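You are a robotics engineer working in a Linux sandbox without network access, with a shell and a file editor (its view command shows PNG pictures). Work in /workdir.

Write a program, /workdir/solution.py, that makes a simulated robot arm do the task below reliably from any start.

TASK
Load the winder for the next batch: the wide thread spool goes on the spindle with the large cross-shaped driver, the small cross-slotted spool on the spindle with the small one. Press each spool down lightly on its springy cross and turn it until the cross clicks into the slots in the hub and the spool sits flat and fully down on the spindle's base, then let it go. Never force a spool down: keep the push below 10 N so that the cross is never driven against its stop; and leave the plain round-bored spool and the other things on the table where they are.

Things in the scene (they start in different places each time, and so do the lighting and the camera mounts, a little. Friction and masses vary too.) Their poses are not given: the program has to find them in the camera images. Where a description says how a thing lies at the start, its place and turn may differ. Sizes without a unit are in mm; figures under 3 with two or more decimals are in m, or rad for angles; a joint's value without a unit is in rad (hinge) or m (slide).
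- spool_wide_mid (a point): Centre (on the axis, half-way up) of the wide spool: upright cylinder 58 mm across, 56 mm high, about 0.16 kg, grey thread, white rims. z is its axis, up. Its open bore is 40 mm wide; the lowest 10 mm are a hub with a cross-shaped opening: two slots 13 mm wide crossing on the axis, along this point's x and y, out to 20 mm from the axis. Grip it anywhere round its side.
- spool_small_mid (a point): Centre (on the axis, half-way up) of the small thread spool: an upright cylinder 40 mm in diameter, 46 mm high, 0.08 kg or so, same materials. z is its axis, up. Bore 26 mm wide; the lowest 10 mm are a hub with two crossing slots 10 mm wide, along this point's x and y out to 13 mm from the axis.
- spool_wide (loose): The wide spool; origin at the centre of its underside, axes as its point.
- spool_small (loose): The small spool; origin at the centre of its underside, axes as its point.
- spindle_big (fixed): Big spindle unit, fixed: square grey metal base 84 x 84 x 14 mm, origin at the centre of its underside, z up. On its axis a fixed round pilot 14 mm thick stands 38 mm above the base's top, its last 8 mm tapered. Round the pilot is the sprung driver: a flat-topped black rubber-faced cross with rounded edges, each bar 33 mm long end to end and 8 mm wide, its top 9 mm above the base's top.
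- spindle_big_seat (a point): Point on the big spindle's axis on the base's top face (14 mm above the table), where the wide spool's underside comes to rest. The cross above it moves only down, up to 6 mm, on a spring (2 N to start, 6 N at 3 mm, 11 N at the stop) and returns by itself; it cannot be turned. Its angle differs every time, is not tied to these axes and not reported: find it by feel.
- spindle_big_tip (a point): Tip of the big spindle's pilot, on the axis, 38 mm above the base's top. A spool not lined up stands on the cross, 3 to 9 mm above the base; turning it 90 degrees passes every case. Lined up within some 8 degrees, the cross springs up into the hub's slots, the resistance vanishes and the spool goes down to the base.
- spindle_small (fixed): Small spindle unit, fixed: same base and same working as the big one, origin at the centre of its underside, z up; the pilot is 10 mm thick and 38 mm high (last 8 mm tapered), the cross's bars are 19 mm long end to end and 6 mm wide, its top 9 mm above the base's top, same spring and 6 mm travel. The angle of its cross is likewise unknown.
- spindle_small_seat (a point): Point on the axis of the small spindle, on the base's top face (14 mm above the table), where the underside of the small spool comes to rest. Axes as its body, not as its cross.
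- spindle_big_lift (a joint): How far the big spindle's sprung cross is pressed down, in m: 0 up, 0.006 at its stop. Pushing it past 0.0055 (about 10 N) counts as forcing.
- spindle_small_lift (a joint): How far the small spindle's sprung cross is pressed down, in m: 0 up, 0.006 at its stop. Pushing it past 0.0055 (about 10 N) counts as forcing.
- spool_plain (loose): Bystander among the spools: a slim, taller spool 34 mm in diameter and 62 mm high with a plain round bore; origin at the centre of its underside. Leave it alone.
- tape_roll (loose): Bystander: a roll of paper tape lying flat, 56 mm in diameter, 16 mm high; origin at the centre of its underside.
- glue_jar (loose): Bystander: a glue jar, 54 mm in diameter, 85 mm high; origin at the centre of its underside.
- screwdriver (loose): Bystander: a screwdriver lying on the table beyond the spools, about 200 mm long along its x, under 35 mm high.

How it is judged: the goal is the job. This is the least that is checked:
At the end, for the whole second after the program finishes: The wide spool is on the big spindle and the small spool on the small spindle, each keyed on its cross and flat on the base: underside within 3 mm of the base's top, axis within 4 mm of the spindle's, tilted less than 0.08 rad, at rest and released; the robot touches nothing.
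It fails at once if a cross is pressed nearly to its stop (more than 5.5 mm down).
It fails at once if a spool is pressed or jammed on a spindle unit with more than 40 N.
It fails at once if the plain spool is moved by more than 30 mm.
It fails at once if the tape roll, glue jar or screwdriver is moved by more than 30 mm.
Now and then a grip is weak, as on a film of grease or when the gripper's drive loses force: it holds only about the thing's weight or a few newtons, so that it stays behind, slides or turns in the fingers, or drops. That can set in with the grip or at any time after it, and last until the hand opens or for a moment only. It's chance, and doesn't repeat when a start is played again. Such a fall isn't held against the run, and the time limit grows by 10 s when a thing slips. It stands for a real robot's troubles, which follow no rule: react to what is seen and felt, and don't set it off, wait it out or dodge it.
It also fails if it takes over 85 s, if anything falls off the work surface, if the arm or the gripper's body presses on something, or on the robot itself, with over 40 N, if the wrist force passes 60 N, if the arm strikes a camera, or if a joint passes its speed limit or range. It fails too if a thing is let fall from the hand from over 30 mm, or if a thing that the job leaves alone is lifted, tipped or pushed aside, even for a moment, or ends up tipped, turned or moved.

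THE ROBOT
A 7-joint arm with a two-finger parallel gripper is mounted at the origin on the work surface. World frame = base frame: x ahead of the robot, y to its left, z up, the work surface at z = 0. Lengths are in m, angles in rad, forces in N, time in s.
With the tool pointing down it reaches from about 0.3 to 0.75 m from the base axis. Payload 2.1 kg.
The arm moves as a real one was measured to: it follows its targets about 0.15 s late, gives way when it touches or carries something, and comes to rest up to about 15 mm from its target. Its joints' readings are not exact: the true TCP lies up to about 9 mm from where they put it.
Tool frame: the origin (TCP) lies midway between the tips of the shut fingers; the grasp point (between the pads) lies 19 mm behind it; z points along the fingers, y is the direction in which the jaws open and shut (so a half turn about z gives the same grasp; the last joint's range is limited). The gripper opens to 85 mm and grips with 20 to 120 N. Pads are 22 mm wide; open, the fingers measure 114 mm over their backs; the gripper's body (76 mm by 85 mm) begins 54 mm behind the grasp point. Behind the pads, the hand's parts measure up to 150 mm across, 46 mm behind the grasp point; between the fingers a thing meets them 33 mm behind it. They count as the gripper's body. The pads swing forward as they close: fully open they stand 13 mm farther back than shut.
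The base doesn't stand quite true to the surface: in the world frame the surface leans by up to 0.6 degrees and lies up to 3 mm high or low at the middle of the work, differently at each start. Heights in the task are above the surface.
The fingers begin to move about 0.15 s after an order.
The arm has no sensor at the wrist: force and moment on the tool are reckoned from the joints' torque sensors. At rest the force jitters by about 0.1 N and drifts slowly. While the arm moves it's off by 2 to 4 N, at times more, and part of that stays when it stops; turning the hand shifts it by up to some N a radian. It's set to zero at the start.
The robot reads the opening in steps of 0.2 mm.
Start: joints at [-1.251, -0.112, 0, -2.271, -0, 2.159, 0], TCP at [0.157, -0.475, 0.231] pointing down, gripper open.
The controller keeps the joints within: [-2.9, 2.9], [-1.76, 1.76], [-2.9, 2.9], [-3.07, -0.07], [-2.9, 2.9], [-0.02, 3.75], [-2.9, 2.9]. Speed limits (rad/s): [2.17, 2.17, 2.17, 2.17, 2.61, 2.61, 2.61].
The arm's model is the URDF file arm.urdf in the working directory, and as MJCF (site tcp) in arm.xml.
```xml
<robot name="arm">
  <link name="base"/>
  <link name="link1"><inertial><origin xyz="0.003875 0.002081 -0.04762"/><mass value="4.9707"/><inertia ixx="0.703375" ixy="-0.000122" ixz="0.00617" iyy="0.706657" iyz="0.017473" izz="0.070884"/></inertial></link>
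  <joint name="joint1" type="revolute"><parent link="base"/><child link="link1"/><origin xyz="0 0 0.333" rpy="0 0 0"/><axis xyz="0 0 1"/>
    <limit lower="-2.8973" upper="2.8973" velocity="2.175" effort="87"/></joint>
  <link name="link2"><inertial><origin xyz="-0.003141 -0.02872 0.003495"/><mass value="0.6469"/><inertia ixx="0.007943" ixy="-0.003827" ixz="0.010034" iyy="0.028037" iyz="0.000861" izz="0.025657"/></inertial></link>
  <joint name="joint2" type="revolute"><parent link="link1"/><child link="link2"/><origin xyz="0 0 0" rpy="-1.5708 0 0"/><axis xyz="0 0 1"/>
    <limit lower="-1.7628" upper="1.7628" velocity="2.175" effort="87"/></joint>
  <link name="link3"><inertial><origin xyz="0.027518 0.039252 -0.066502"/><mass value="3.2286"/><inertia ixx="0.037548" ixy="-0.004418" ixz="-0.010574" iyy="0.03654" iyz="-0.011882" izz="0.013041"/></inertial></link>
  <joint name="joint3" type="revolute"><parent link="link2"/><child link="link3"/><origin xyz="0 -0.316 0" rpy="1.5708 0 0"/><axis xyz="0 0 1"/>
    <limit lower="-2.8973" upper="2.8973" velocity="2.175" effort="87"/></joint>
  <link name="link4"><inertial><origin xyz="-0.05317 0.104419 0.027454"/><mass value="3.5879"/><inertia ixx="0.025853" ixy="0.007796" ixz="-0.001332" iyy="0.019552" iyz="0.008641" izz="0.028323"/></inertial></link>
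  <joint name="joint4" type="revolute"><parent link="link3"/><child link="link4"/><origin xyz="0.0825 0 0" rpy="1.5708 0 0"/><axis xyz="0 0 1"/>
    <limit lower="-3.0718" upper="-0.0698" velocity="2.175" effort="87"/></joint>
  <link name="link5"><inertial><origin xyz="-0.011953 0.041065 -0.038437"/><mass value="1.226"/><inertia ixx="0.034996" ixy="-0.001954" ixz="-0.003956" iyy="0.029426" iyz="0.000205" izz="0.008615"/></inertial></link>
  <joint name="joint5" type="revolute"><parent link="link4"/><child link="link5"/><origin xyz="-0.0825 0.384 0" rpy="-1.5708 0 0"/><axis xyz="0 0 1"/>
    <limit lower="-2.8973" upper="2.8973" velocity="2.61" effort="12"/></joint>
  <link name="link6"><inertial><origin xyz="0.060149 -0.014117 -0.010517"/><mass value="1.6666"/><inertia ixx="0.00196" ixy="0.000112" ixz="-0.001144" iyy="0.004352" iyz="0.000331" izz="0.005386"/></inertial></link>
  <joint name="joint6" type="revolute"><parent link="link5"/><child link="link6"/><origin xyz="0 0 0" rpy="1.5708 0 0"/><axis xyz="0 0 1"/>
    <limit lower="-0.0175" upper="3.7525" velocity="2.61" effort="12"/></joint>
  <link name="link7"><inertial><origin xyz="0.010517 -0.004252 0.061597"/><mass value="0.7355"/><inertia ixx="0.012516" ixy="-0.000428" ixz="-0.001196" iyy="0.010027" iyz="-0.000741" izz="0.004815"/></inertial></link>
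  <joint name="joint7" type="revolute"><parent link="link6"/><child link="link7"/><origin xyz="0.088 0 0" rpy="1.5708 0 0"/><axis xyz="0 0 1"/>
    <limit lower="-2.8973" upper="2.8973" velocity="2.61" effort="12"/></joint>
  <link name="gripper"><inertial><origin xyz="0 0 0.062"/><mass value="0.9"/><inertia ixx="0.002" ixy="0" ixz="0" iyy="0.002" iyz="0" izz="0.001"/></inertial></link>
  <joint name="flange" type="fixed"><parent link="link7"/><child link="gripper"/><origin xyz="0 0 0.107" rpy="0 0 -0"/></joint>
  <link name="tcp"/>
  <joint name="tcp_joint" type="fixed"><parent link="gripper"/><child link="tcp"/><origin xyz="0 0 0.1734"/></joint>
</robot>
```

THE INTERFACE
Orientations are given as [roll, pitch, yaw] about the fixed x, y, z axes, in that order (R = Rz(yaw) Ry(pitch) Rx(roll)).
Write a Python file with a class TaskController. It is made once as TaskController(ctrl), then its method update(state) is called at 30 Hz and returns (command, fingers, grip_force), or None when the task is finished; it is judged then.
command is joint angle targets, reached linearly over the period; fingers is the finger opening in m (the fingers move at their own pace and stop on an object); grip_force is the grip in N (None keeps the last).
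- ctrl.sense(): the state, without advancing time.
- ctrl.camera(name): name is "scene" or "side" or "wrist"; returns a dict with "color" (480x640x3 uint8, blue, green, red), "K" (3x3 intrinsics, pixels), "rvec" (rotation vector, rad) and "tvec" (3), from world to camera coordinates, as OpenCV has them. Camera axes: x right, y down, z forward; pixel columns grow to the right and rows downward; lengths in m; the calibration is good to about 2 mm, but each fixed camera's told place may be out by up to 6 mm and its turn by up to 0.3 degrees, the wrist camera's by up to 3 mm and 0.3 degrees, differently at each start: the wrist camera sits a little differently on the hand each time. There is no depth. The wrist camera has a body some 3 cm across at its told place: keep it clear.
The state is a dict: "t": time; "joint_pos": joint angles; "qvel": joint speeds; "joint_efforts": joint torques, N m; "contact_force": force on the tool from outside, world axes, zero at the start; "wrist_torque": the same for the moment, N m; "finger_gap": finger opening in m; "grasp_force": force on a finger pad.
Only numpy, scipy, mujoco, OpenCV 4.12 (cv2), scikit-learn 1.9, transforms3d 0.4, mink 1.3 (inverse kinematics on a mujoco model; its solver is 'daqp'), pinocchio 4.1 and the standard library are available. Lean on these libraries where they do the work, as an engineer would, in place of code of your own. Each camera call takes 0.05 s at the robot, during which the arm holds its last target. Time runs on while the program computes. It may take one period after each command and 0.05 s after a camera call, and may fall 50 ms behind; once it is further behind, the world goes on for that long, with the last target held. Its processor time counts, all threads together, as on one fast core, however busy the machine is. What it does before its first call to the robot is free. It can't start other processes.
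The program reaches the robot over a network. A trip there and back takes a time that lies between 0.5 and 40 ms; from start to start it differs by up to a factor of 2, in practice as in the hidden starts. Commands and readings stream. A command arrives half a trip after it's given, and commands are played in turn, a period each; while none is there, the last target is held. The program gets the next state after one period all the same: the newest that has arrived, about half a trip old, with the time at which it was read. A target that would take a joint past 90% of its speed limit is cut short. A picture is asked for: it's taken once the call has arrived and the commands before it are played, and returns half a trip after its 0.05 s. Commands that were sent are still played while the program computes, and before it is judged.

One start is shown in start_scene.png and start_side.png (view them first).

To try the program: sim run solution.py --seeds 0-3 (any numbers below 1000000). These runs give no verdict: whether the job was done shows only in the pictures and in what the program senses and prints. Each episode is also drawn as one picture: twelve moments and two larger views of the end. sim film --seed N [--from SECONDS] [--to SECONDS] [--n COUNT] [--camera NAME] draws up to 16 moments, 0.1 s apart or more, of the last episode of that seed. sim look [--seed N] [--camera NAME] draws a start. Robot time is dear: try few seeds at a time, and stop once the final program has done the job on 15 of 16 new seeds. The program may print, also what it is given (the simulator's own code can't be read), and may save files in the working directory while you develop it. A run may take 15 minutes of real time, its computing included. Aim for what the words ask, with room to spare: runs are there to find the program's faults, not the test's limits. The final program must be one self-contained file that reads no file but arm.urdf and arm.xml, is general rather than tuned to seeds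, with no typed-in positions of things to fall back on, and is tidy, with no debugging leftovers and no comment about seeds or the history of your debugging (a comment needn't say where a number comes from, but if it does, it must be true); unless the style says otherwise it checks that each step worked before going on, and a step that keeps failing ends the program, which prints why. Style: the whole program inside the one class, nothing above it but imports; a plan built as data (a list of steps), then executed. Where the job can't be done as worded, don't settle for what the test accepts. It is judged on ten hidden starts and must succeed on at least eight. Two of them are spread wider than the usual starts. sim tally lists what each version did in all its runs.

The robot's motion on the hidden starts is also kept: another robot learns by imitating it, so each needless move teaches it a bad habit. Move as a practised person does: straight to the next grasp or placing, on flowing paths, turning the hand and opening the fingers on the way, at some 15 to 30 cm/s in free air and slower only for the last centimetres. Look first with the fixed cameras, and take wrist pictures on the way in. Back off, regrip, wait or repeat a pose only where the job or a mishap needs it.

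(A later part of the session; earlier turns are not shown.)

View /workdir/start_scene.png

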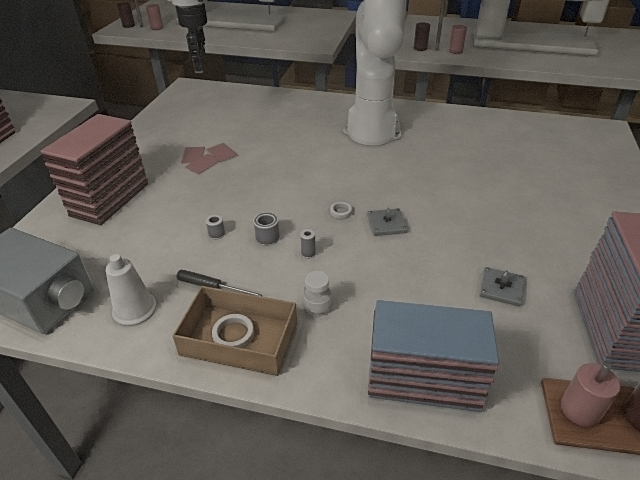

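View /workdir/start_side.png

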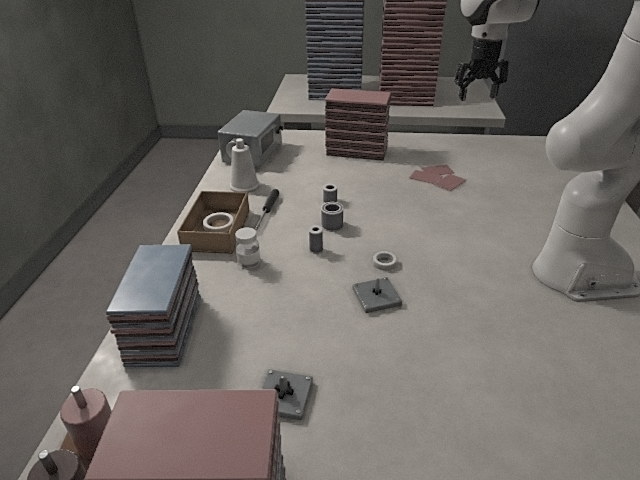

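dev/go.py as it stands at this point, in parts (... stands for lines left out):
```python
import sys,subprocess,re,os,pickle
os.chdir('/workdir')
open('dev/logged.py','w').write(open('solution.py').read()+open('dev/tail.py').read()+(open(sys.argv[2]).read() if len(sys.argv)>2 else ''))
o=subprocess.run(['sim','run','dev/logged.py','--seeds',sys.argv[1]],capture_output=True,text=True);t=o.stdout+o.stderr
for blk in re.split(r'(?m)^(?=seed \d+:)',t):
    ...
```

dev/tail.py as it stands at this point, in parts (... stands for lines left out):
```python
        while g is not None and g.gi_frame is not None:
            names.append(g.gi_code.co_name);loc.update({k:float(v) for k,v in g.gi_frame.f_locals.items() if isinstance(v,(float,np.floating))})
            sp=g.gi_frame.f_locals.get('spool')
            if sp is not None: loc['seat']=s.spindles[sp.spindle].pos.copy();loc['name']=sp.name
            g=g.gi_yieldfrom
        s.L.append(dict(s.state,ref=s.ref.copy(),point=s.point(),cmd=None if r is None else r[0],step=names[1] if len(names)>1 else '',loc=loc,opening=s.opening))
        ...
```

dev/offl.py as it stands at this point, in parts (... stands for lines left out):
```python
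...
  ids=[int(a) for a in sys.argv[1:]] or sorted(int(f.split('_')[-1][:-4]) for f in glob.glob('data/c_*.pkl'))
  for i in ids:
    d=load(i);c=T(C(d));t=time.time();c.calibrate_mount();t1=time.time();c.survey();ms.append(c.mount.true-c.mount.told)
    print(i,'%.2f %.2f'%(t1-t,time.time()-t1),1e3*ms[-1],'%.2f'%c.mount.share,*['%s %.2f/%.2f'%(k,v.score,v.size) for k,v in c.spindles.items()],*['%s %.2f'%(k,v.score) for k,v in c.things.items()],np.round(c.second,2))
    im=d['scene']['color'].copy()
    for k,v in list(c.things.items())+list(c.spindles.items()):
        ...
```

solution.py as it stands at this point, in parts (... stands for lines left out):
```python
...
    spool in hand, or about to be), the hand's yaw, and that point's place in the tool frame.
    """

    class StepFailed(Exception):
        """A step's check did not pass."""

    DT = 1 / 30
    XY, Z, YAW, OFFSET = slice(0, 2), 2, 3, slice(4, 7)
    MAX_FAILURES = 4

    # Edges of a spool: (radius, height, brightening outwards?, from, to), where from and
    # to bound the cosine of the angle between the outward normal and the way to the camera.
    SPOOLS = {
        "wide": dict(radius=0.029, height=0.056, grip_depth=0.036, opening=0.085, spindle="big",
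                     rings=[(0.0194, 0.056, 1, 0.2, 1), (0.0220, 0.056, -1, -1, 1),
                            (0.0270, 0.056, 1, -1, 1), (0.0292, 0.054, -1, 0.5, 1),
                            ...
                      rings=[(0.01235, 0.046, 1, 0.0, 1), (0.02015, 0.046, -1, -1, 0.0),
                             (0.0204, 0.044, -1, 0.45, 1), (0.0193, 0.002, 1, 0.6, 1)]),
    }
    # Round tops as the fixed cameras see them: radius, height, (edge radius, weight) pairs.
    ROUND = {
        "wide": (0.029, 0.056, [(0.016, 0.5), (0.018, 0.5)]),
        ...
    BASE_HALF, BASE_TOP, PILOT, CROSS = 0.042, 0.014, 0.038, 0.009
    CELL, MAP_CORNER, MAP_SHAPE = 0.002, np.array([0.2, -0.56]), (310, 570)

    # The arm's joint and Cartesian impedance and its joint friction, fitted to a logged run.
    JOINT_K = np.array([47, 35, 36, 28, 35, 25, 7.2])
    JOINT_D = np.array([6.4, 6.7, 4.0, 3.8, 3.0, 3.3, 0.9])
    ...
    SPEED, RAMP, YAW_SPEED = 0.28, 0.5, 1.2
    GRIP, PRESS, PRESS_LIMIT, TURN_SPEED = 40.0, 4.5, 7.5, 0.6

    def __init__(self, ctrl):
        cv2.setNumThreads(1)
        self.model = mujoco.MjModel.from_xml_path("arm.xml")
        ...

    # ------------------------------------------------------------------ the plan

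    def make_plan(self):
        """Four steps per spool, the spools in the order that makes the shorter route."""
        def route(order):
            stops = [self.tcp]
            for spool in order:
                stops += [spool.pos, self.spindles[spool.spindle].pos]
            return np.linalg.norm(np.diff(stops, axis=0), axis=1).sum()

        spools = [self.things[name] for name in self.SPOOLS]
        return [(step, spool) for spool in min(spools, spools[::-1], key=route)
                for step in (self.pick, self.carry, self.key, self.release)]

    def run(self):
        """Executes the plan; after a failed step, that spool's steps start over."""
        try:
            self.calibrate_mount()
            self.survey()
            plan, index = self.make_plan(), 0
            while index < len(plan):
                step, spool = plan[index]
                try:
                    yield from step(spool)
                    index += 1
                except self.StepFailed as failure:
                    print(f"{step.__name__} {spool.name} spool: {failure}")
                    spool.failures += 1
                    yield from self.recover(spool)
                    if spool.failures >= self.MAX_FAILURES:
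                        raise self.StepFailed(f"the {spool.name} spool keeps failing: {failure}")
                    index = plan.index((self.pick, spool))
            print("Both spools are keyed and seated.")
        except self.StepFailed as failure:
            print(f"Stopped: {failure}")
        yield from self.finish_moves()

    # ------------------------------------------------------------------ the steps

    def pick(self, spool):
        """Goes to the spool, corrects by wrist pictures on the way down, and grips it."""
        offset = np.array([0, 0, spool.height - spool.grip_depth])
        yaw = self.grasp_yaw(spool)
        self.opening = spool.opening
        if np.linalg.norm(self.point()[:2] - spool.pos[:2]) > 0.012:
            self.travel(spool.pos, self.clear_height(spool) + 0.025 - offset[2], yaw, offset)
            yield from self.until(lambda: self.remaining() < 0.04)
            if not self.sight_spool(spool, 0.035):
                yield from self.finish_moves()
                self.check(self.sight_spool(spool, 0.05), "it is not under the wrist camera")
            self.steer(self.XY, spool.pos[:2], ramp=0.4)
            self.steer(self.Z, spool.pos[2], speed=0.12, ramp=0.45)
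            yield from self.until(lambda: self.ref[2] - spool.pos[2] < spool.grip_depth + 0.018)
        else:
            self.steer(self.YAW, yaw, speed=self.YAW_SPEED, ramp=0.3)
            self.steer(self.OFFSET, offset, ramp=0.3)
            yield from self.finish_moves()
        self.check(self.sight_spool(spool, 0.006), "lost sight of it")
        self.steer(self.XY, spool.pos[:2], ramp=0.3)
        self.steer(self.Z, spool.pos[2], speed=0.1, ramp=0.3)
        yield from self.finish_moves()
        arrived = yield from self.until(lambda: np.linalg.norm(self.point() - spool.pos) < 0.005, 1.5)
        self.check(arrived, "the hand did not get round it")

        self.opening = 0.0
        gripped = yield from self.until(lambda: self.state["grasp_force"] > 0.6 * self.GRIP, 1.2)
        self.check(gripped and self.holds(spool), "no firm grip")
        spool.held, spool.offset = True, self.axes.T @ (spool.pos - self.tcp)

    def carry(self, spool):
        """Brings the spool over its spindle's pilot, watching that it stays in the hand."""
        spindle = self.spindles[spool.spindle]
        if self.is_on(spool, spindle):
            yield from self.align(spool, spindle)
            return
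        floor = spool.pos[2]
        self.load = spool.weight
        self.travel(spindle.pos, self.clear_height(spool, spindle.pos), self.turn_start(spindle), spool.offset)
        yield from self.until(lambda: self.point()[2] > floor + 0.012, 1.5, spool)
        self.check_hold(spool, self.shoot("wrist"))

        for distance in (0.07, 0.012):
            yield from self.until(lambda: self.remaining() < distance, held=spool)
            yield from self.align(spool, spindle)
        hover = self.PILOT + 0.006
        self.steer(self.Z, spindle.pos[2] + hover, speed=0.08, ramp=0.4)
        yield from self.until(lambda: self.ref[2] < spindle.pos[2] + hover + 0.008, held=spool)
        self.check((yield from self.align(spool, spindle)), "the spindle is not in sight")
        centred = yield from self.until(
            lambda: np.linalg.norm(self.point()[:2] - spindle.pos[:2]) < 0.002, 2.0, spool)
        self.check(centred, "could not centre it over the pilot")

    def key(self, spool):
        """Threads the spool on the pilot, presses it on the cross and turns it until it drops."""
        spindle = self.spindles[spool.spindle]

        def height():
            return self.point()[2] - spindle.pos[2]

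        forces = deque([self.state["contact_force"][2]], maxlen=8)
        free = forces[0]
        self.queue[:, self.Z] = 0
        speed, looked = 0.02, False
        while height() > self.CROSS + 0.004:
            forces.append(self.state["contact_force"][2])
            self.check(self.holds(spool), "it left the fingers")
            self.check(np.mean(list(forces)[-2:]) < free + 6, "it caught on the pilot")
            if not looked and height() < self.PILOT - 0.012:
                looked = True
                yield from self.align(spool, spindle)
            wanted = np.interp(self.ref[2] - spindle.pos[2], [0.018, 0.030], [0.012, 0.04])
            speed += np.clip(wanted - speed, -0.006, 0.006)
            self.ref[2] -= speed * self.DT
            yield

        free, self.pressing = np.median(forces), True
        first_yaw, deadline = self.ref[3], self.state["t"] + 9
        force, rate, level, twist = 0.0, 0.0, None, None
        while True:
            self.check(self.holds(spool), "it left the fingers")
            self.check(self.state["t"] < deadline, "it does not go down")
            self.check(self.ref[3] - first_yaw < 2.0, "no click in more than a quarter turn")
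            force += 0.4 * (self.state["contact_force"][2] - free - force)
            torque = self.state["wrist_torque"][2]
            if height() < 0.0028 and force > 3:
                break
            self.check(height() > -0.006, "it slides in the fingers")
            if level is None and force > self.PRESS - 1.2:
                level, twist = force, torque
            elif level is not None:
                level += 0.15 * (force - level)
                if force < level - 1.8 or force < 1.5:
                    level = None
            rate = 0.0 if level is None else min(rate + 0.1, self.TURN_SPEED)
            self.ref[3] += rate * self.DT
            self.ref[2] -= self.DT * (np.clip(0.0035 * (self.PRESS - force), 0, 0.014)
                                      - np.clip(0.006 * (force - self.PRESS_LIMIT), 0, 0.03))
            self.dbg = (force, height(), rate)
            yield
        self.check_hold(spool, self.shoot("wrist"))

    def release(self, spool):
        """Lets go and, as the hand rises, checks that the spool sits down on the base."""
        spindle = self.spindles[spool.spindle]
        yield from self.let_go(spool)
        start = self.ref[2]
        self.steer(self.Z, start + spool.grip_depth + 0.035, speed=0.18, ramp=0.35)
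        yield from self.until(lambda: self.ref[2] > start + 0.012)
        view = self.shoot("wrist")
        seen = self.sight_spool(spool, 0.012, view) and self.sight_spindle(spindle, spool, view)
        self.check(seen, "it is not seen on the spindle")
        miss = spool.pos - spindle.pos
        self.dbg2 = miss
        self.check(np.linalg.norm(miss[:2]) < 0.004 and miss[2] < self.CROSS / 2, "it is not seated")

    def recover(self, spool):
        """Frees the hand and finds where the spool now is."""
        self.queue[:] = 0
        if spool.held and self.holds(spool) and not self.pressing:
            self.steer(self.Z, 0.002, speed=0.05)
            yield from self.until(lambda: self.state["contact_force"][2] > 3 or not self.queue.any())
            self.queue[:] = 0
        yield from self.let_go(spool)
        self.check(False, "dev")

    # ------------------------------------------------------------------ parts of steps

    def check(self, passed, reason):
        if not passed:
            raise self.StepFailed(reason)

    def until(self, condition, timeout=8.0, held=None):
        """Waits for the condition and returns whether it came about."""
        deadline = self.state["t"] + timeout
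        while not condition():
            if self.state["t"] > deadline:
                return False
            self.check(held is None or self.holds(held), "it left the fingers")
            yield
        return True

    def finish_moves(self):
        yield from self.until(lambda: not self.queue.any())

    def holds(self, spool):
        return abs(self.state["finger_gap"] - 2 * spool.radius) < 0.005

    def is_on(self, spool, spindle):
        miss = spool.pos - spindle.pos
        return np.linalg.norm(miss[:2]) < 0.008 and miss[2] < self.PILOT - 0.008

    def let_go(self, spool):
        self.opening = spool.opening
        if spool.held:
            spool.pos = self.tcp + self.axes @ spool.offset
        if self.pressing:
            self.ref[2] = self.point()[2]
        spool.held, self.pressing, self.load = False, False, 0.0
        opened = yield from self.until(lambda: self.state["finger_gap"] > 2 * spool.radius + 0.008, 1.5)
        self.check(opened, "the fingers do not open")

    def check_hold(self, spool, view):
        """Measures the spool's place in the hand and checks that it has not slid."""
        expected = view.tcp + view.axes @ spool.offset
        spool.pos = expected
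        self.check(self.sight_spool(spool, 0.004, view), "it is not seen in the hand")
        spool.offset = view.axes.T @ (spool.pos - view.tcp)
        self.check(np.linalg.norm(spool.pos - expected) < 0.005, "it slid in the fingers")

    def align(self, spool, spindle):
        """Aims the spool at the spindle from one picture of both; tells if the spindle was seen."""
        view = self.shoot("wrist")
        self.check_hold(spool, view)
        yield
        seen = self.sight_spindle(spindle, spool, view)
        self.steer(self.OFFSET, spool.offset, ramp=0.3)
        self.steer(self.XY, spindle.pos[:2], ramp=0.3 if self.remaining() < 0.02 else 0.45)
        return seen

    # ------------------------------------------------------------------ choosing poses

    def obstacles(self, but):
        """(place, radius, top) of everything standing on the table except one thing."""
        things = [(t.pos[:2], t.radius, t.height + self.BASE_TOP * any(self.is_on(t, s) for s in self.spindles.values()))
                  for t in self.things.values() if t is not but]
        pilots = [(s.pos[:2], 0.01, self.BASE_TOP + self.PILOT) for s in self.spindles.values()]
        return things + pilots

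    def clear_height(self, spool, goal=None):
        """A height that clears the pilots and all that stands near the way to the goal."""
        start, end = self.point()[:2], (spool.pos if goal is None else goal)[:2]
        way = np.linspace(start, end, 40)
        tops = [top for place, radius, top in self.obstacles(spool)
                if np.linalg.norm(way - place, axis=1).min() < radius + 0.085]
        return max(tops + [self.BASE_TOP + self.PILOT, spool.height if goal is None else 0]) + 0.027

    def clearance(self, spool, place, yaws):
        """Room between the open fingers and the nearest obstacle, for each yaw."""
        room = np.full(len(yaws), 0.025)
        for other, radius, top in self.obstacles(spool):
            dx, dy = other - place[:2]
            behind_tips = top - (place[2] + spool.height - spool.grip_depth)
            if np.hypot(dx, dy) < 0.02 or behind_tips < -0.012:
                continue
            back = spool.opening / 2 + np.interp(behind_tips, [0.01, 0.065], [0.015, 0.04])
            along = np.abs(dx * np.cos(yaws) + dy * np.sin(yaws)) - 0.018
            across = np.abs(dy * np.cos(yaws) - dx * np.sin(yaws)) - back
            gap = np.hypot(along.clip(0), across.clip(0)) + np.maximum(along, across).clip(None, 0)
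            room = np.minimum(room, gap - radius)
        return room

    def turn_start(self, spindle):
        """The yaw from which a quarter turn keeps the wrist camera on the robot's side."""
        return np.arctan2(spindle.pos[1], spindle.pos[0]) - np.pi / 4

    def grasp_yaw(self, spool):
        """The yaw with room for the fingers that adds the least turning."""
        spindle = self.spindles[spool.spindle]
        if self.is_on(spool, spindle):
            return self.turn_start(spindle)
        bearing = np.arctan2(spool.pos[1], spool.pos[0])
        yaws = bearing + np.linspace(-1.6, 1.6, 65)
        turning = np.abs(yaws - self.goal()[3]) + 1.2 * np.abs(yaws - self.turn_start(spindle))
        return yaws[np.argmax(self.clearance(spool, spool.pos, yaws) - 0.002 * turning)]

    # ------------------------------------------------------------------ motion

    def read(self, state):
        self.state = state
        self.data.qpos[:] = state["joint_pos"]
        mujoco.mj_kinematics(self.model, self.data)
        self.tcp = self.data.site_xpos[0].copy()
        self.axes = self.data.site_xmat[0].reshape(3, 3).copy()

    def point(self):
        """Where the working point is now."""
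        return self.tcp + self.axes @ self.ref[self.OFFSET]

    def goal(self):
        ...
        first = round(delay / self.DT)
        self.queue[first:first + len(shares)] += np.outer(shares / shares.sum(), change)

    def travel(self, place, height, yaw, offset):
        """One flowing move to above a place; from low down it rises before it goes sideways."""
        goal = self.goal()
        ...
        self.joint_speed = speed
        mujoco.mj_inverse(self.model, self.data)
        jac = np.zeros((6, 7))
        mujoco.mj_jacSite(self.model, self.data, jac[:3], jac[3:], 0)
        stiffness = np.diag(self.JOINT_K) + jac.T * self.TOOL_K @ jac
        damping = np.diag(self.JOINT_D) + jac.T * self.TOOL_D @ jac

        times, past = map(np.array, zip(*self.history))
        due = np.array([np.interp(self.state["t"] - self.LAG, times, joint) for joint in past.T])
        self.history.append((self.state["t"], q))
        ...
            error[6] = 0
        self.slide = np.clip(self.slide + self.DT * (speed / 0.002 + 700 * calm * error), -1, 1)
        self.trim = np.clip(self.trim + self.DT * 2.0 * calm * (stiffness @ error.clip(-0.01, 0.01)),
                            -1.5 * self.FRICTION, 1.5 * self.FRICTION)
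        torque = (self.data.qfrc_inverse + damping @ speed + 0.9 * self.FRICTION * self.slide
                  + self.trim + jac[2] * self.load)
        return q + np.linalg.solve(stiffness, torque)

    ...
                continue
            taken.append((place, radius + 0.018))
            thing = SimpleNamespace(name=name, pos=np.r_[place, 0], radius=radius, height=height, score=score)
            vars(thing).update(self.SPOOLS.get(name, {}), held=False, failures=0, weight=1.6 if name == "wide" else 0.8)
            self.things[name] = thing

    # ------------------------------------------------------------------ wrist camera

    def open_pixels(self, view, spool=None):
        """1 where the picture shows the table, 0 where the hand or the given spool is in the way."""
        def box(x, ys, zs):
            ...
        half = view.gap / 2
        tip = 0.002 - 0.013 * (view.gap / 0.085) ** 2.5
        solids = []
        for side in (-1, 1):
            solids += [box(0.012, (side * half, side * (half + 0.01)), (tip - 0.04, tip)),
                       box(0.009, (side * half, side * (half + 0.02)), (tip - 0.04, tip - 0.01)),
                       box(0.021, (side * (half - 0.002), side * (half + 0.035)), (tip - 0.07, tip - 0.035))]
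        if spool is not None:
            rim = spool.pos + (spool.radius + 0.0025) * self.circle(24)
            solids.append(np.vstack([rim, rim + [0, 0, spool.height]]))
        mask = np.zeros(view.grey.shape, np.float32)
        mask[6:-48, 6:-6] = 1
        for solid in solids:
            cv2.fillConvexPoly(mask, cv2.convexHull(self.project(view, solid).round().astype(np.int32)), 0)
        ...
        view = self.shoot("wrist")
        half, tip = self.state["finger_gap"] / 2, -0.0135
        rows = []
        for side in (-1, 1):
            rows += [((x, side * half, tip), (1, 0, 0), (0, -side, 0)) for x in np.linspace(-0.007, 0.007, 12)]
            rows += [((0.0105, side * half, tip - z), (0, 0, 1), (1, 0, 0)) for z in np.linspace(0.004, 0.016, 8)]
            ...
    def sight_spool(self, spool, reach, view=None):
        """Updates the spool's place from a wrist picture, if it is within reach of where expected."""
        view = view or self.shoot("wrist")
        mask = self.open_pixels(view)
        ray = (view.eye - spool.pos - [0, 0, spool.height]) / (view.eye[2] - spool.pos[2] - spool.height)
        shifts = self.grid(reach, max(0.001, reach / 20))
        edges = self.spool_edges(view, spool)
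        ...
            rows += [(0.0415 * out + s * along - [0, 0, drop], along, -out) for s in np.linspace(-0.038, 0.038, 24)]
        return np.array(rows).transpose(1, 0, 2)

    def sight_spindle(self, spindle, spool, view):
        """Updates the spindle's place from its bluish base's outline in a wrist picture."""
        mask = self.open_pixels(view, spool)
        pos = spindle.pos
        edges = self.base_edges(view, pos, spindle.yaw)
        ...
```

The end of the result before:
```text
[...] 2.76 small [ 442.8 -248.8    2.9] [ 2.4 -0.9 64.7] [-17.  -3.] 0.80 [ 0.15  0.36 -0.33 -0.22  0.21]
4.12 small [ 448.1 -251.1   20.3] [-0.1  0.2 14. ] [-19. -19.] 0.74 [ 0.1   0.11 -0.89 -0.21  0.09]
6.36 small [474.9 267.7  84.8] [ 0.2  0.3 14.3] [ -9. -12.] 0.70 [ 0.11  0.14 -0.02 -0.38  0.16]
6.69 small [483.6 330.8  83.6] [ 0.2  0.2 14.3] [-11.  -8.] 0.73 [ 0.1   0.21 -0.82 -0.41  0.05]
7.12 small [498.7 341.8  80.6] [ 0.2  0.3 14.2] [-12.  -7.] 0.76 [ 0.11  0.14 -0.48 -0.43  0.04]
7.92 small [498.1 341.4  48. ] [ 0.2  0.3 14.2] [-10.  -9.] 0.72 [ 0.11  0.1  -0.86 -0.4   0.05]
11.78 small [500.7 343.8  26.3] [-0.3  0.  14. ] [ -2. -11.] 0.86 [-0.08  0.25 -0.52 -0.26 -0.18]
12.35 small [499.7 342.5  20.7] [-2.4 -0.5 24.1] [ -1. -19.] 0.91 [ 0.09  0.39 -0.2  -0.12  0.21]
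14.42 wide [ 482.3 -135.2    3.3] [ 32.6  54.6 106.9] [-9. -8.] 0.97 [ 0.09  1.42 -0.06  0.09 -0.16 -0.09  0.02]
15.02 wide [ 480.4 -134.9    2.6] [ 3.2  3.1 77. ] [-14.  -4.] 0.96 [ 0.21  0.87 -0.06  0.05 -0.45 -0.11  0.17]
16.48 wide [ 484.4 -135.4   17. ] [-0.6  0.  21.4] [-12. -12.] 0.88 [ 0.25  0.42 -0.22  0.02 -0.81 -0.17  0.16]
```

```bash
cd /workdir; python - <<'E'
s=open('solution.py').read()
def between(a,b,new):
    global s
    i=s.index(a);j=s.index(b,i);s=s[:i]+new+s[j:]
def rep(a,b):
    global s
    assert a in s,a
    s=s.replace(a,b)
between('    class StepFailed','    DT = ','''    class StepFailed(Exception):
        """A step's check did not pass."""

    class Missed(StepFailed):
        """The spool is firmly held but did not get onto the pilot."""

''')
between('        "wide": dict(radius','    # Round tops','''        "wide": dict(spindle="big", weight=1.6, grip_depth=0.036, opening=0.085,
                     rings=[(0.0195, 0.056, 1, 0.2, 1), (0.0194, 0.0525, 1, -1, -0.4),
                            (0.0220, 0.056, -1, -1, 1), (0.0270, 0.056, 1, -1, 1),
                            (0.0291, 0.053, -1, 0.5, 1), (0.0285, 0.002, 1, 0.6, 1)]),
        "small": dict(spindle="small", weight=0.8, grip_depth=0.030, opening=0.064,
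                      rings=[(0.0124, 0.046, 1, 0.0, 1), (0.0124, 0.0428, 1, -1, -0.4),
                             (0.0201, 0.046, -1, -0.6, 0.1), (0.0201, 0.043, -1, 0.45, 1),
                             (0.0193, 0.002, 1, 0.6, 1)]),
    }
''')
between("    # The arm's joint and",'    def __init__','''    # The arm's impedance (per joint, and at the flange) and joint friction, fitted to logged runs.
    JOINT_K = np.array([40, 30, 50, 25, 35, 25, 10])
    JOINT_D = np.array([5.8, 6.3, 5.5, 5.9, 3.0, 2.2, 1.2])
    FLANGE_K = np.repeat([750, 15], 3)
    FLANGE_D = np.repeat([37, 2], 3)
    FRICTION = np.array([0.95, 1.05, 0.8, 0.7, 0.8, 0.83, 0.37])
    FRICTION_PER_LOAD = np.array([0, 0.017, 0, 0, 0, 0, 0])
    LAG = 0.112

    SPEED, RAMP, YAW_SPEED, TURN_SPEED = 0.27, 0.5, 1.2, 0.5
    GRIP, PRESS, PRESS_LIMIT = 40.0, 4.3, 7.0

''')
between('    def make_plan','    # ------------------------------------------------------------------ choosing poses','''    def make_plan(self):
        """Five steps per spool, the spools in the order that makes the shorter route."""
        def route(order):
            stops = [self.tcp] + [pos for spool in order for pos in (spool.pos, spool.spindle.pos)]
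            return np.linalg.norm(np.diff(stops, axis=0), axis=1).sum()

        spools = [self.things[name] for name in self.SPOOLS]
        return [(step, spool) for spool in min(spools, spools[::-1], key=route)
                for step in (self.pick, self.carry, self.thread, self.key, self.release)]

    def run(self):
        """Executes the plan, going back to an earlier step for that spool when one fails."""
        try:
            self.calibrate_mount()
            self.survey()
            plan, index = self.make_plan(), 0
            while index < len(plan):
                step, spool = plan[index]
                try:
                    yield from step(spool)
                    index += 1
                except self.StepFailed as failure:
                    print(f"{step.__name__}, {spool.name} spool: {failure}")
                    self.brake()
                    spool.failures += 1
                    if isinstance(failure, self.Missed) and spool.failures < self.MAX_FAILURES:
                        index = plan.index((self.carry, spool))
                        continue
                    yield from self.put_down(spool)
                    self.check(spool.failures < self.MAX_FAILURES, f"the {spool.name} spool keeps failing")
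                    yield from self.find_again(spool)
                    index = plan.index((self.pick, spool))
            print("Both spools are keyed and seated.")
        except self.StepFailed as failure:
            print(f"Stopped: {failure}")
        yield from self.finish_moves()

    # ------------------------------------------------------------------ the steps

    def pick(self, spool):
        """Goes to the spool, corrects by wrist pictures on the way down, and grips it."""
        offset = np.array([0, 0, spool.height - spool.grip_depth])
        self.opening = spool.opening
        near = np.linalg.norm(self.goal()[:2] - spool.pos[:2]) < 0.01
        if near and self.clearance(spool, spool.pos, self.goal()[3:4])[0] > 0.005:
            if self.is_on(spool, spool.spindle):
                self.steer(self.YAW, self.turn_start(spool.spindle), speed=self.YAW_SPEED, ramp=0.3)
            self.steer(self.OFFSET, offset, ramp=0.3)
        else:
            height = self.clear_height(spool, spool.pos, spool.pos[2] + spool.height) + 0.025 - offset[2]
            self.travel(spool.pos, height, self.grasp_yaw(spool), offset)
            yield from self.until(lambda: self.remaining() < 0.03 and abs(self.goal()[3] - self.ref[3]) < 0.2)
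            if not self.sight_spool(spool, 0.035):
                yield from self.finish_moves()
                self.check(self.sight_spool(spool, 0.05), "it is not under the wrist camera")
            self.steer(self.XY, spool.pos[:2], ramp=0.4)
            self.steer(self.Z, spool.pos[2], speed=0.12, ramp=0.45)
            yield from self.until(lambda: self.ref[2] - spool.pos[2] < spool.grip_depth + 0.018)
            self.check(self.sight_spool(spool, 0.006), "lost sight of it")
        self.steer(self.XY, spool.pos[:2], ramp=0.3)
        self.steer(self.Z, spool.pos[2], speed=0.1, ramp=0.3)

        def arriving():
            miss = np.abs(self.point() - spool.pos)
            return miss[:2].max() < 0.003 and miss[2] < 0.012 and not self.queue[3:].any()

        self.check((yield from self.until(arriving, 3.0)), "the hand did not get round it")
        self.opening = 0.0
        self.check((yield from self.until(lambda: self.grips(spool), 1.2)), "no firm grip")
        spool.held, spool.offset = True, self.axes.T @ (spool.pos - self.tcp)
        self.load = spool.weight

    def carry(self, spool):
        """Brings the spool over its spindle's pilot, watching that it stays in the hand."""
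        spindle = spool.spindle
        if self.is_on(spool, spindle):
            yield from self.align(spool)
            return
        spindle.sighted, start = False, self.point()[2]
        self.travel(spindle.pos, self.clear_height(spool, spindle.pos), self.turn_start(spindle), spool.offset)
        yield from self.until(lambda: self.point()[2] > min(start + 0.008, self.goal()[2] - 0.01), held=spool)
        self.check_hold(spool, self.shoot("wrist"))
        yield from self.until(lambda: self.remaining() < 0.06, held=spool)
        if (yield from self.align(spool)):
            self.steer(self.Z, spindle.pos[2] + self.PILOT + 0.005, speed=0.06, ramp=0.6, delay=0.1)
        yield from self.until(lambda: self.remaining() < 0.003, held=spool)
        if not (yield from self.align(spool)):
            raise self.Missed("the spindle is not in sight")

    def thread(self, spool):
        """Lowers the spool over the pilot to just above the cross, and zeroes the felt force."""
        spindle = spool.spindle
        speed, self.queue[:, self.Z] = -self.queue[0, self.Z] / self.DT, 0
        forces = deque([self.state["contact_force"][2]] * 2, maxlen=12)
        looked, deadline = self.height(spool) < self.PILOT / 2, self.state["t"] + 5
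        while self.height(spool) > self.CROSS + 0.0045:
            self.check_grip(spool)
            forces.append(self.state["contact_force"][2])
            if min(forces[-1], forces[-2]) > 5 or self.state["t"] > deadline:
                self.check_hold(spool, self.shoot("wrist"))
                raise self.Missed("it does not go over the pilot")
            if not looked and self.height(spool) < self.PILOT - 0.006:
                looked = True
                yield from self.align(spool)
            level = self.ref[2] - spindle.pos[2]
            wanted = np.interp(level, [0.018, 0.030], [0.014, 0.04])
            off_centre = np.linalg.norm(self.point()[:2] - spindle.pos[:2]) > 0.002
            if off_centre and self.PILOT < level < self.PILOT + 0.008:
                wanted = 0.0
            speed += np.clip(wanted - speed, -0.008, 0.006)
            self.ref[2] -= speed * self.DT
            yield
        spool.free_force = np.median(forces) if len(forces) > 6 else -spool.weight

    def key(self, spool):
        """Presses the spool lightly on the cross and turns it until the cross lets it down.

        The spool goes down whenever the push is short of its aim, and turns only while it
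        rests on the cross, so the turn ends as soon as the resistance vanishes.
        """
        self.pressing = True
        first_yaw, deadline = self.ref[3], self.state["t"] + 9
        force, rate, resting_force, seat_level = 0.0, 0.0, None, None
        while True:
            self.check_grip(spool)
            self.check(self.state["t"] < deadline, "it does not go down")
            self.check(self.ref[3] - first_yaw < 2.0, "no click in more than a quarter turn")
            felt = self.state["contact_force"][2] - spool.free_force
            force += 0.4 * (felt - force)
            height = self.height(spool)
            self.check(height > -0.006, "it slides in the fingers")
            if resting_force is None and force > self.PRESS - 1.2:
                if seat_level is None:
                    on_cross = height > self.CROSS / 2 - 0.0005
                    seat_level = np.clip(height + 0.001 - self.CROSS, -0.003, 0.003) if on_cross else height
                if height < seat_level + 0.003:
                    break
                resting_force, resting_height = force, height
            elif resting_force is not None:
                resting_force += 0.1 * (force - resting_force)
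                resting_height += 0.15 * (height - resting_height)
                if force < resting_force - 1.5 or height < min(resting_height - 0.001, 1) or height < seat_level + 0.003:
                    resting_force, force = None, min(force, 1.0)
            rate = 0.0 if resting_force is None else min(rate + 0.1, self.TURN_SPEED)
            self.ref[3] += rate * self.DT
            self.ref[2] -= self.DT * (np.clip(0.005 * (self.PRESS - force), 0, 0.014)
                                      - np.clip(0.006 * (force - self.PRESS_LIMIT), 0, 0.03))
            yield
        self.check_hold(spool, self.shoot("wrist"))

    def release(self, spool):
        """Lets go and, as the hand rises, checks that the spool sits down on the base."""
        spindle = spool.spindle
        yield from self.let_go(spool)
        start = self.ref[2]
        self.steer(self.Z, start + spool.grip_depth + 0.03, speed=0.18, ramp=0.35)
        yield from self.until(lambda: self.ref[2] > start + 0.008)
        view = self.shoot("wrist")
        seen = self.sight_spool(spool, 0.006, view) and self.sight_spindle(spool, view)
        self.check(seen, "it is not seen on the spindle")
        miss = spool.pos - spindle.pos
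        self.check(np.linalg.norm(miss[:2]) < 0.004 and miss[2] < self.CROSS / 2, "it is not seated")

    # ------------------------------------------------------------------ recovery

    def put_down(self, spool):
        """Sets a spool that is still between the fingers down, on its spindle or a free place."""
        if spool.held and self.holds(spool) and not self.pressing:
            spindle = spool.spindle
            if np.linalg.norm(self.goal()[:2] - spindle.pos[:2]) < 0.005 and self.height(spool) < self.PILOT - 0.003:
                floor, speed = spindle.pos[2] + self.CROSS, 0.03
            else:
                floor, speed = spool.floor, 0.16
                place = self.free_place(spool)
                way = np.linalg.norm(place - self.goal()[:2])
                self.steer(self.XY, place, ramp=0.3)
                yield from self.until(lambda: way < 0.01 or self.remaining() < 0.015 or not self.holds(spool))
            self.steer(self.Z, floor + 0.002, speed=speed, ramp=0.35)
            yield from self.until(lambda: not self.queue.any() or not self.holds(spool)
                                  or self.state["contact_force"][2] > 5)
            self.brake(0.1)
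        yield from self.let_go(spool)
        yield from self.finish_moves()

    def find_again(self, spool):
        """Finds a spool that was let go or lost: under the wrist camera, else by the fixed ones."""
        if self.sight_again(spool):
            return
        self.steer(self.Z, 0.16, speed=0.2, ramp=0.4)
        yield from self.finish_moves()
        if self.sight_again(spool):
            return
        maps = [self.round_score(self.shoot(camera), spool.name) for camera in ("scene", "side")]
        place, score, _ = self.best_place(maps, [(other, radius + 0.015) for other, radius, _ in self.obstacles(spool)])
        self.check(score > 0.45, f"the {spool.name} spool is not standing anywhere in sight")
        spool.pos = np.r_[place, spool.floor]

    def sight_again(self, spool):
        """Looks for the spool below where it was last known, on its spindle or on the table."""
        view, last, spindle = self.shoot("wrist"), spool.pos, spool.spindle
        guesses = [(np.r_[last[:2], spool.floor], reach) for reach in (0.008, 0.05)]
        if np.linalg.norm(last[:2] - spindle.pos[:2]) < 0.03:
            guesses.insert(0, (spindle.pos + [0, 0, self.CROSS / 2], 0.006))
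        for spool.pos, reach in guesses:
            if self.sight_spool(spool, reach, view):
                return True
        spool.pos = last
        return False

    # ------------------------------------------------------------------ parts of steps

    def check(self, passed, reason):
        if not passed:
            raise self.StepFailed(reason)

    def until(self, condition, timeout=8.0, held=None):
        """Waits for the condition, minding the grip on a held spool; tells if it came about."""
        deadline = self.state["t"] + timeout
        while not condition():
            if self.state["t"] > deadline:
                return False
            if held is not None:
                self.check_grip(held)
            yield
        return True

    def finish_moves(self):
        yield from self.until(lambda: not self.queue.any())

    def holds(self, spool):
        return abs(self.state["finger_gap"] + 0.001 - 2 * spool.radius) < 0.004

    def grips(self, spool):
        return self.holds(spool) and self.state["grasp_force"] > 0.75 * self.GRIP

    def check_grip(self, spool):
        self.check(self.holds(spool), "it left the fingers")
        self.check(self.state["grasp_force"] > 0.6 * self.GRIP, "the grip is fading")

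    def height(self, spool):
        """How far the underside of the held spool is above its spindle's base."""
        return self.point()[2] - spool.spindle.pos[2]

    def is_on(self, spool, spindle):
        miss = spool.pos - spindle.pos
        return np.linalg.norm(miss[:2]) < 0.008 and miss[2] < self.PILOT - 0.008

    def let_go(self, spool):
        self.opening = spool.opening
        if spool.held:
            spool.pos = self.tcp + self.axes @ spool.offset
        if self.pressing:
            self.ref[2] = self.point()[2]
        spool.held, self.pressing, self.load = False, False, 0.0
        opened = yield from self.until(lambda: self.state["finger_gap"] > 2 * spool.radius + 0.003, 1.5)
        self.check(opened, "the fingers do not open")

    def check_hold(self, spool, view):
        """Measures the spool's place in the hand and checks that it has not slid."""
        spool.pos = expected = view.tcp + view.axes @ spool.offset
        self.check(self.sight_spool(spool, 0.004, view), "it is not seen in the hand")
        spool.offset = view.axes.T @ (spool.pos - view.tcp)
        self.check(np.linalg.norm(spool.pos - expected) < 0.005, "it slid in the fingers")

    def align(self, spool):
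        """Aims the spool at its spindle from one picture of both; tells if the spindle was seen."""
        view = self.shoot("wrist")
        self.check_hold(spool, view)
        yield
        seen = self.sight_spindle(spool, view)
        self.steer(self.OFFSET, spool.offset, ramp=0.3)
        self.steer(self.XY, spool.spindle.pos[:2], ramp=0.3 if self.remaining() < 0.01 else 0.4)
        return seen

''')
between('    def clear_height','    def clearance','''    def clear_height(self, spool, goal, least=0.0):
        """A height that clears the pilots and all that stands near the way to the goal."""
        way = np.linspace(self.point()[:2], goal[:2], 40)
        tops = [top for place, radius, top in self.obstacles(spool)
                if np.linalg.norm(way - place, axis=1).min() < radius + 0.075]
        return max(tops + [self.BASE_TOP + self.PILOT, least]) + 0.027

    def free_place(self, spool):
        """The nearest place on the table with room for the spool and the fingers."""
        here, yaw = self.goal()[:2], self.goal()[3:4]
        if np.linalg.norm(here - spool.stood[:2]) < 0.02:
            return spool.stood[:2]
        shifts = self.grid(0.12, 0.015)[:, :2]
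        for place in here + shifts[np.argsort(np.linalg.norm(shifts, axis=1))]:
            gaps = [np.linalg.norm(place - other) - radius for other, radius, _ in self.obstacles(spool)]
            gaps += [np.linalg.norm(place - s.pos[:2]) - 1.42 * self.BASE_HALF for s in self.spindles.values()]
            if (min(gaps) > spool.radius + 0.02 and np.linalg.norm(place) < np.linalg.norm(here) + 0.01
                    and self.clearance(spool, np.r_[place, spool.floor], yaw)[0] > 0.02):
                return place
        return spool.stood[:2]

''')
rep('''        spindle = self.spindles[spool.spindle]
        if self.is_on(spool, spindle):
            return self.turn_start''','''        spindle = spool.spindle
        if self.is_on(spool, spindle):
            return self.turn_start''')
rep('''        self.load = spool.weight

    def carry''','''        self.load = spool.weight
        if not self.is_on(spool, spool.spindle):
            spool.stood, spool.floor = spool.pos, spool.pos[2]

    def carry''')
rep('''    def travel(self''','''    def brake(self, duration=0.3):
        """Drops the moves under way and comes smoothly to rest."""
        fade = np.cos(np.linspace(0, np.pi / 2, round(duration / self.DT) + 2)[1:-1]) ** 2
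        step, self.queue[:] = self.queue[0].copy(), 0
        self.queue[:len(fade)] = np.outer(fade, step)

    def travel(self''')
between('        mujoco.mj_jacSite(self.model, self.data, jac[:3]','        times, past','''        mujoco.mj_jacBody(self.model, self.data, jac[:3], jac[3:], self.model.body("gripper").id)
        stiffness = np.diag(self.JOINT_K) + jac.T * self.FLANGE_K @ jac
        damping = np.diag(self.JOINT_D) + jac.T * self.FLANGE_D @ jac
        friction = self.FRICTION + self.FRICTION_PER_LOAD * np.abs(self.state["joint_efforts"])

''')
rep("-1.5 * self.FRICTION, 1.5 * self.FRICTION)","-2 * friction, 2 * friction)")
rep("0.9 * self.FRICTION * self.slide","0.9 * friction * self.slide")
rep("jac[2] * self.load)","jac[2] * (self.load + self.SAG))")
rep("    LAG = 0.112","    LAG, SAG = 0.112, 1.5")
rep('''            vars(thing).update(self.SPOOLS.get(name, {}), held=False, failures=0, weight=1.6 if name == "wide" else 0.8)
''','''            if name in self.SPOOLS:
                vars(thing).update(self.SPOOLS[name], spindle=self.spindles[self.SPOOLS[name]["spindle"]],
                                   held=False, failures=0, stood=thing.pos, floor=0.0)
''')
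rep('''    def open_pixels(self, view, spool=None):''','''    def open_pixels(self, view, spool=None, fingers=True):''')
rep('''        for side in (-1, 1):
            solids +=''','''        for side in (-1, 1) if fingers else ():
            solids +=''')
rep("(tip - 0.07, tip - 0.035))]","(tip - 0.07, tip - 0.04))]")
rep("box(0.021, (side * (half - 0.002), side * (half + 0.035))","box(0.015, (side * half, side * (half + 0.035))")
rep("mask[6:-48, 6:-6] = 1","mask[6:-40, 6:-6] = 1")
rep('''        mask = self.open_pixels(view)
''','''        between_fingers = np.linalg.norm(spool.pos - view.tcp) < spool.height - 0.01
        mask = self.open_pixels(view, fingers=not between_fingers)
''')
rep('''    def sight_spindle(self, spindle, spool, view):
        """Updates the spindle's place from its bluish base's outline in a wrist picture."""
''','''    def sight_spindle(self, spool, view):
        """Updates the place of the spool's spindle from the outline of its bluish base."""
        spindle = spool.spindle
''')
import re
s=re.sub(r'(?m)^ +(self\.dbg\d?|view\.drawn|self\.second) = .*\n','',s)
open('solution.py','w').write(s)
t=open('dev/tail.py').read().replace("s.spindles[sp.spindle].pos","sp.spindle.pos");open('dev/tail.py','w').write(t)
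t=open('dev/offl.py').read().replace(",np.round(c.second,2)","");open('dev/offl.py','w').write(t)
E
python dev/go.py 0; python dev/show.py 0
```

View /workdir/pics/a.png

```text
seed 0: ran (23.62 s, 0.43 s of it while the program computed)
  peaks (forces smoothed over 0.04 s; joint_speed as a share of its limit): {'wrist_N': 5.8, 'joint_speed': 0.28}
  printed:
    Both spools are keyed and seated.
seed 0 drawn, picture: /workdir/pics/film_16_0.png
1 run

0.19 pick small | 3.68 carry small | 6.85 thread small | 8.58 key small | 11.85 release small | 12.34 pick wide | 16.11 carry wide | 18.27 thread wide | 19.94 key wide | 21.30 release wide | 21.80 finish_moves wide | 22.30  None | 
2.18 sight_spool    [ 442.5 -249.5    2.9] [-14.  -6.  -0.] 0.88 [ 34.2 -30.4 116.3]
2.82 sight_spool    [ 442.5 -248.9    3.5] [-15.  -1.   0.] 0.93 [-0.6 -0.8 67.7]
4.08 sight_spool    [ 443.9 -249.9   17.1] [-16.  -8.  -0.] 0.82 [-0.1  0.4 16.3]
6.42 sight_spool    [477.6 276.2  83. ] [-10.  -9.  -0.] 0.85 [-0.   0.3 16.3]
6.45 sight_spindle  [500.2 344.6  17.9] [ -1.   1. -11.] 0.94 [ 10.7 -70.8  81.6]
6.82 sight_spool    [493.5 340.9  82.8] [-11.  -7.  -0.] 0.83 [-0.1  0.3 16.2]
6.85 sight_spindle  [500.6 343.6  21.2] [-0.  0. -8.] 1.00 [ 6.4 -3.6 77.8]
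7.75 sight_spool    [499.7 343.1  51.6] [-11.  -7.  -0.] 0.86 [-0.1  0.3 16.2]
7.78 sight_spindle  [499.9 343.9  21.6] [ 0. -0. -4.] 1.00 [ 0.1 -0.5 46.3]
11.85 sight_spool    [498.9 341.   21.3] [ -3. -13.  -0.] 0.86 [-0.2  0.4 16. ]
12.34 sight_spool    [499.7 341.8  21.2] [  1. -20.   0.] 0.89 [-0.4  0.  17.7]
12.34 sight_spindle  [498.5 344.1  21. ] [0. 0. 0.] 0.93 [ 0.9 -2.2 17.9]
14.54 sight_spool    [ 482.  -135.2    3.5] [-10.  -9.  -0.] 0.97 [ 27.2  45.7 107.4]
15.14 sight_spool    [ 480.2 -135.1    2.8] [-15.  -3.  -0.] 0.98 [-1.8  2.2 79.7]
16.51 sight_spool    [ 479.7 -135.3   15.7] [-10.  -4.   0.] 0.88 [-1.8  0.  20.2]
17.84 sight_spool    [580.5 114.7  79. ] [-11.  -5.   0.] 0.87 [-1.8  0.1 20.3]
17.88 sight_spindle  [623.9 176.3  14.8] [-0. -1. 51.] 0.93 [  7.7 -74.7  84.5]
18.24 sight_spool    [616.8 171.9  78.6] [-14.  -4.  -0.] 0.88 [-1.7  0.1 20.3]
18.27 sight_spindle  [623.  173.6  19.9] [ 1.  0. -2.] 1.00 [ 2.8 -4.6 79. ]
19.11 sight_spool    [622.  173.1  50.1] [-12.  -3.  -0.] 0.88 [-1.7  0.1 20.4]
19.14 sight_spindle  [622.3 174.4  20.6] [ 0. -0.  1.] 1.00 [-2.  -1.2 49.9]
21.30 sight_spool    [622.1 174.8  19.1] [-8. -4.  0.] 0.89 [-1.7  0.  20.4]
21.80 sight_spool    [622.3 175.3  19. ] [ -8. -14.  -0.] 0.92 [-2.4  0.2 22.4]
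21.80 sight_spindle  [622.  175.2  20. ] [ 0. -0.  5.] 0.92 [-2.7  0.5 21.4]
```

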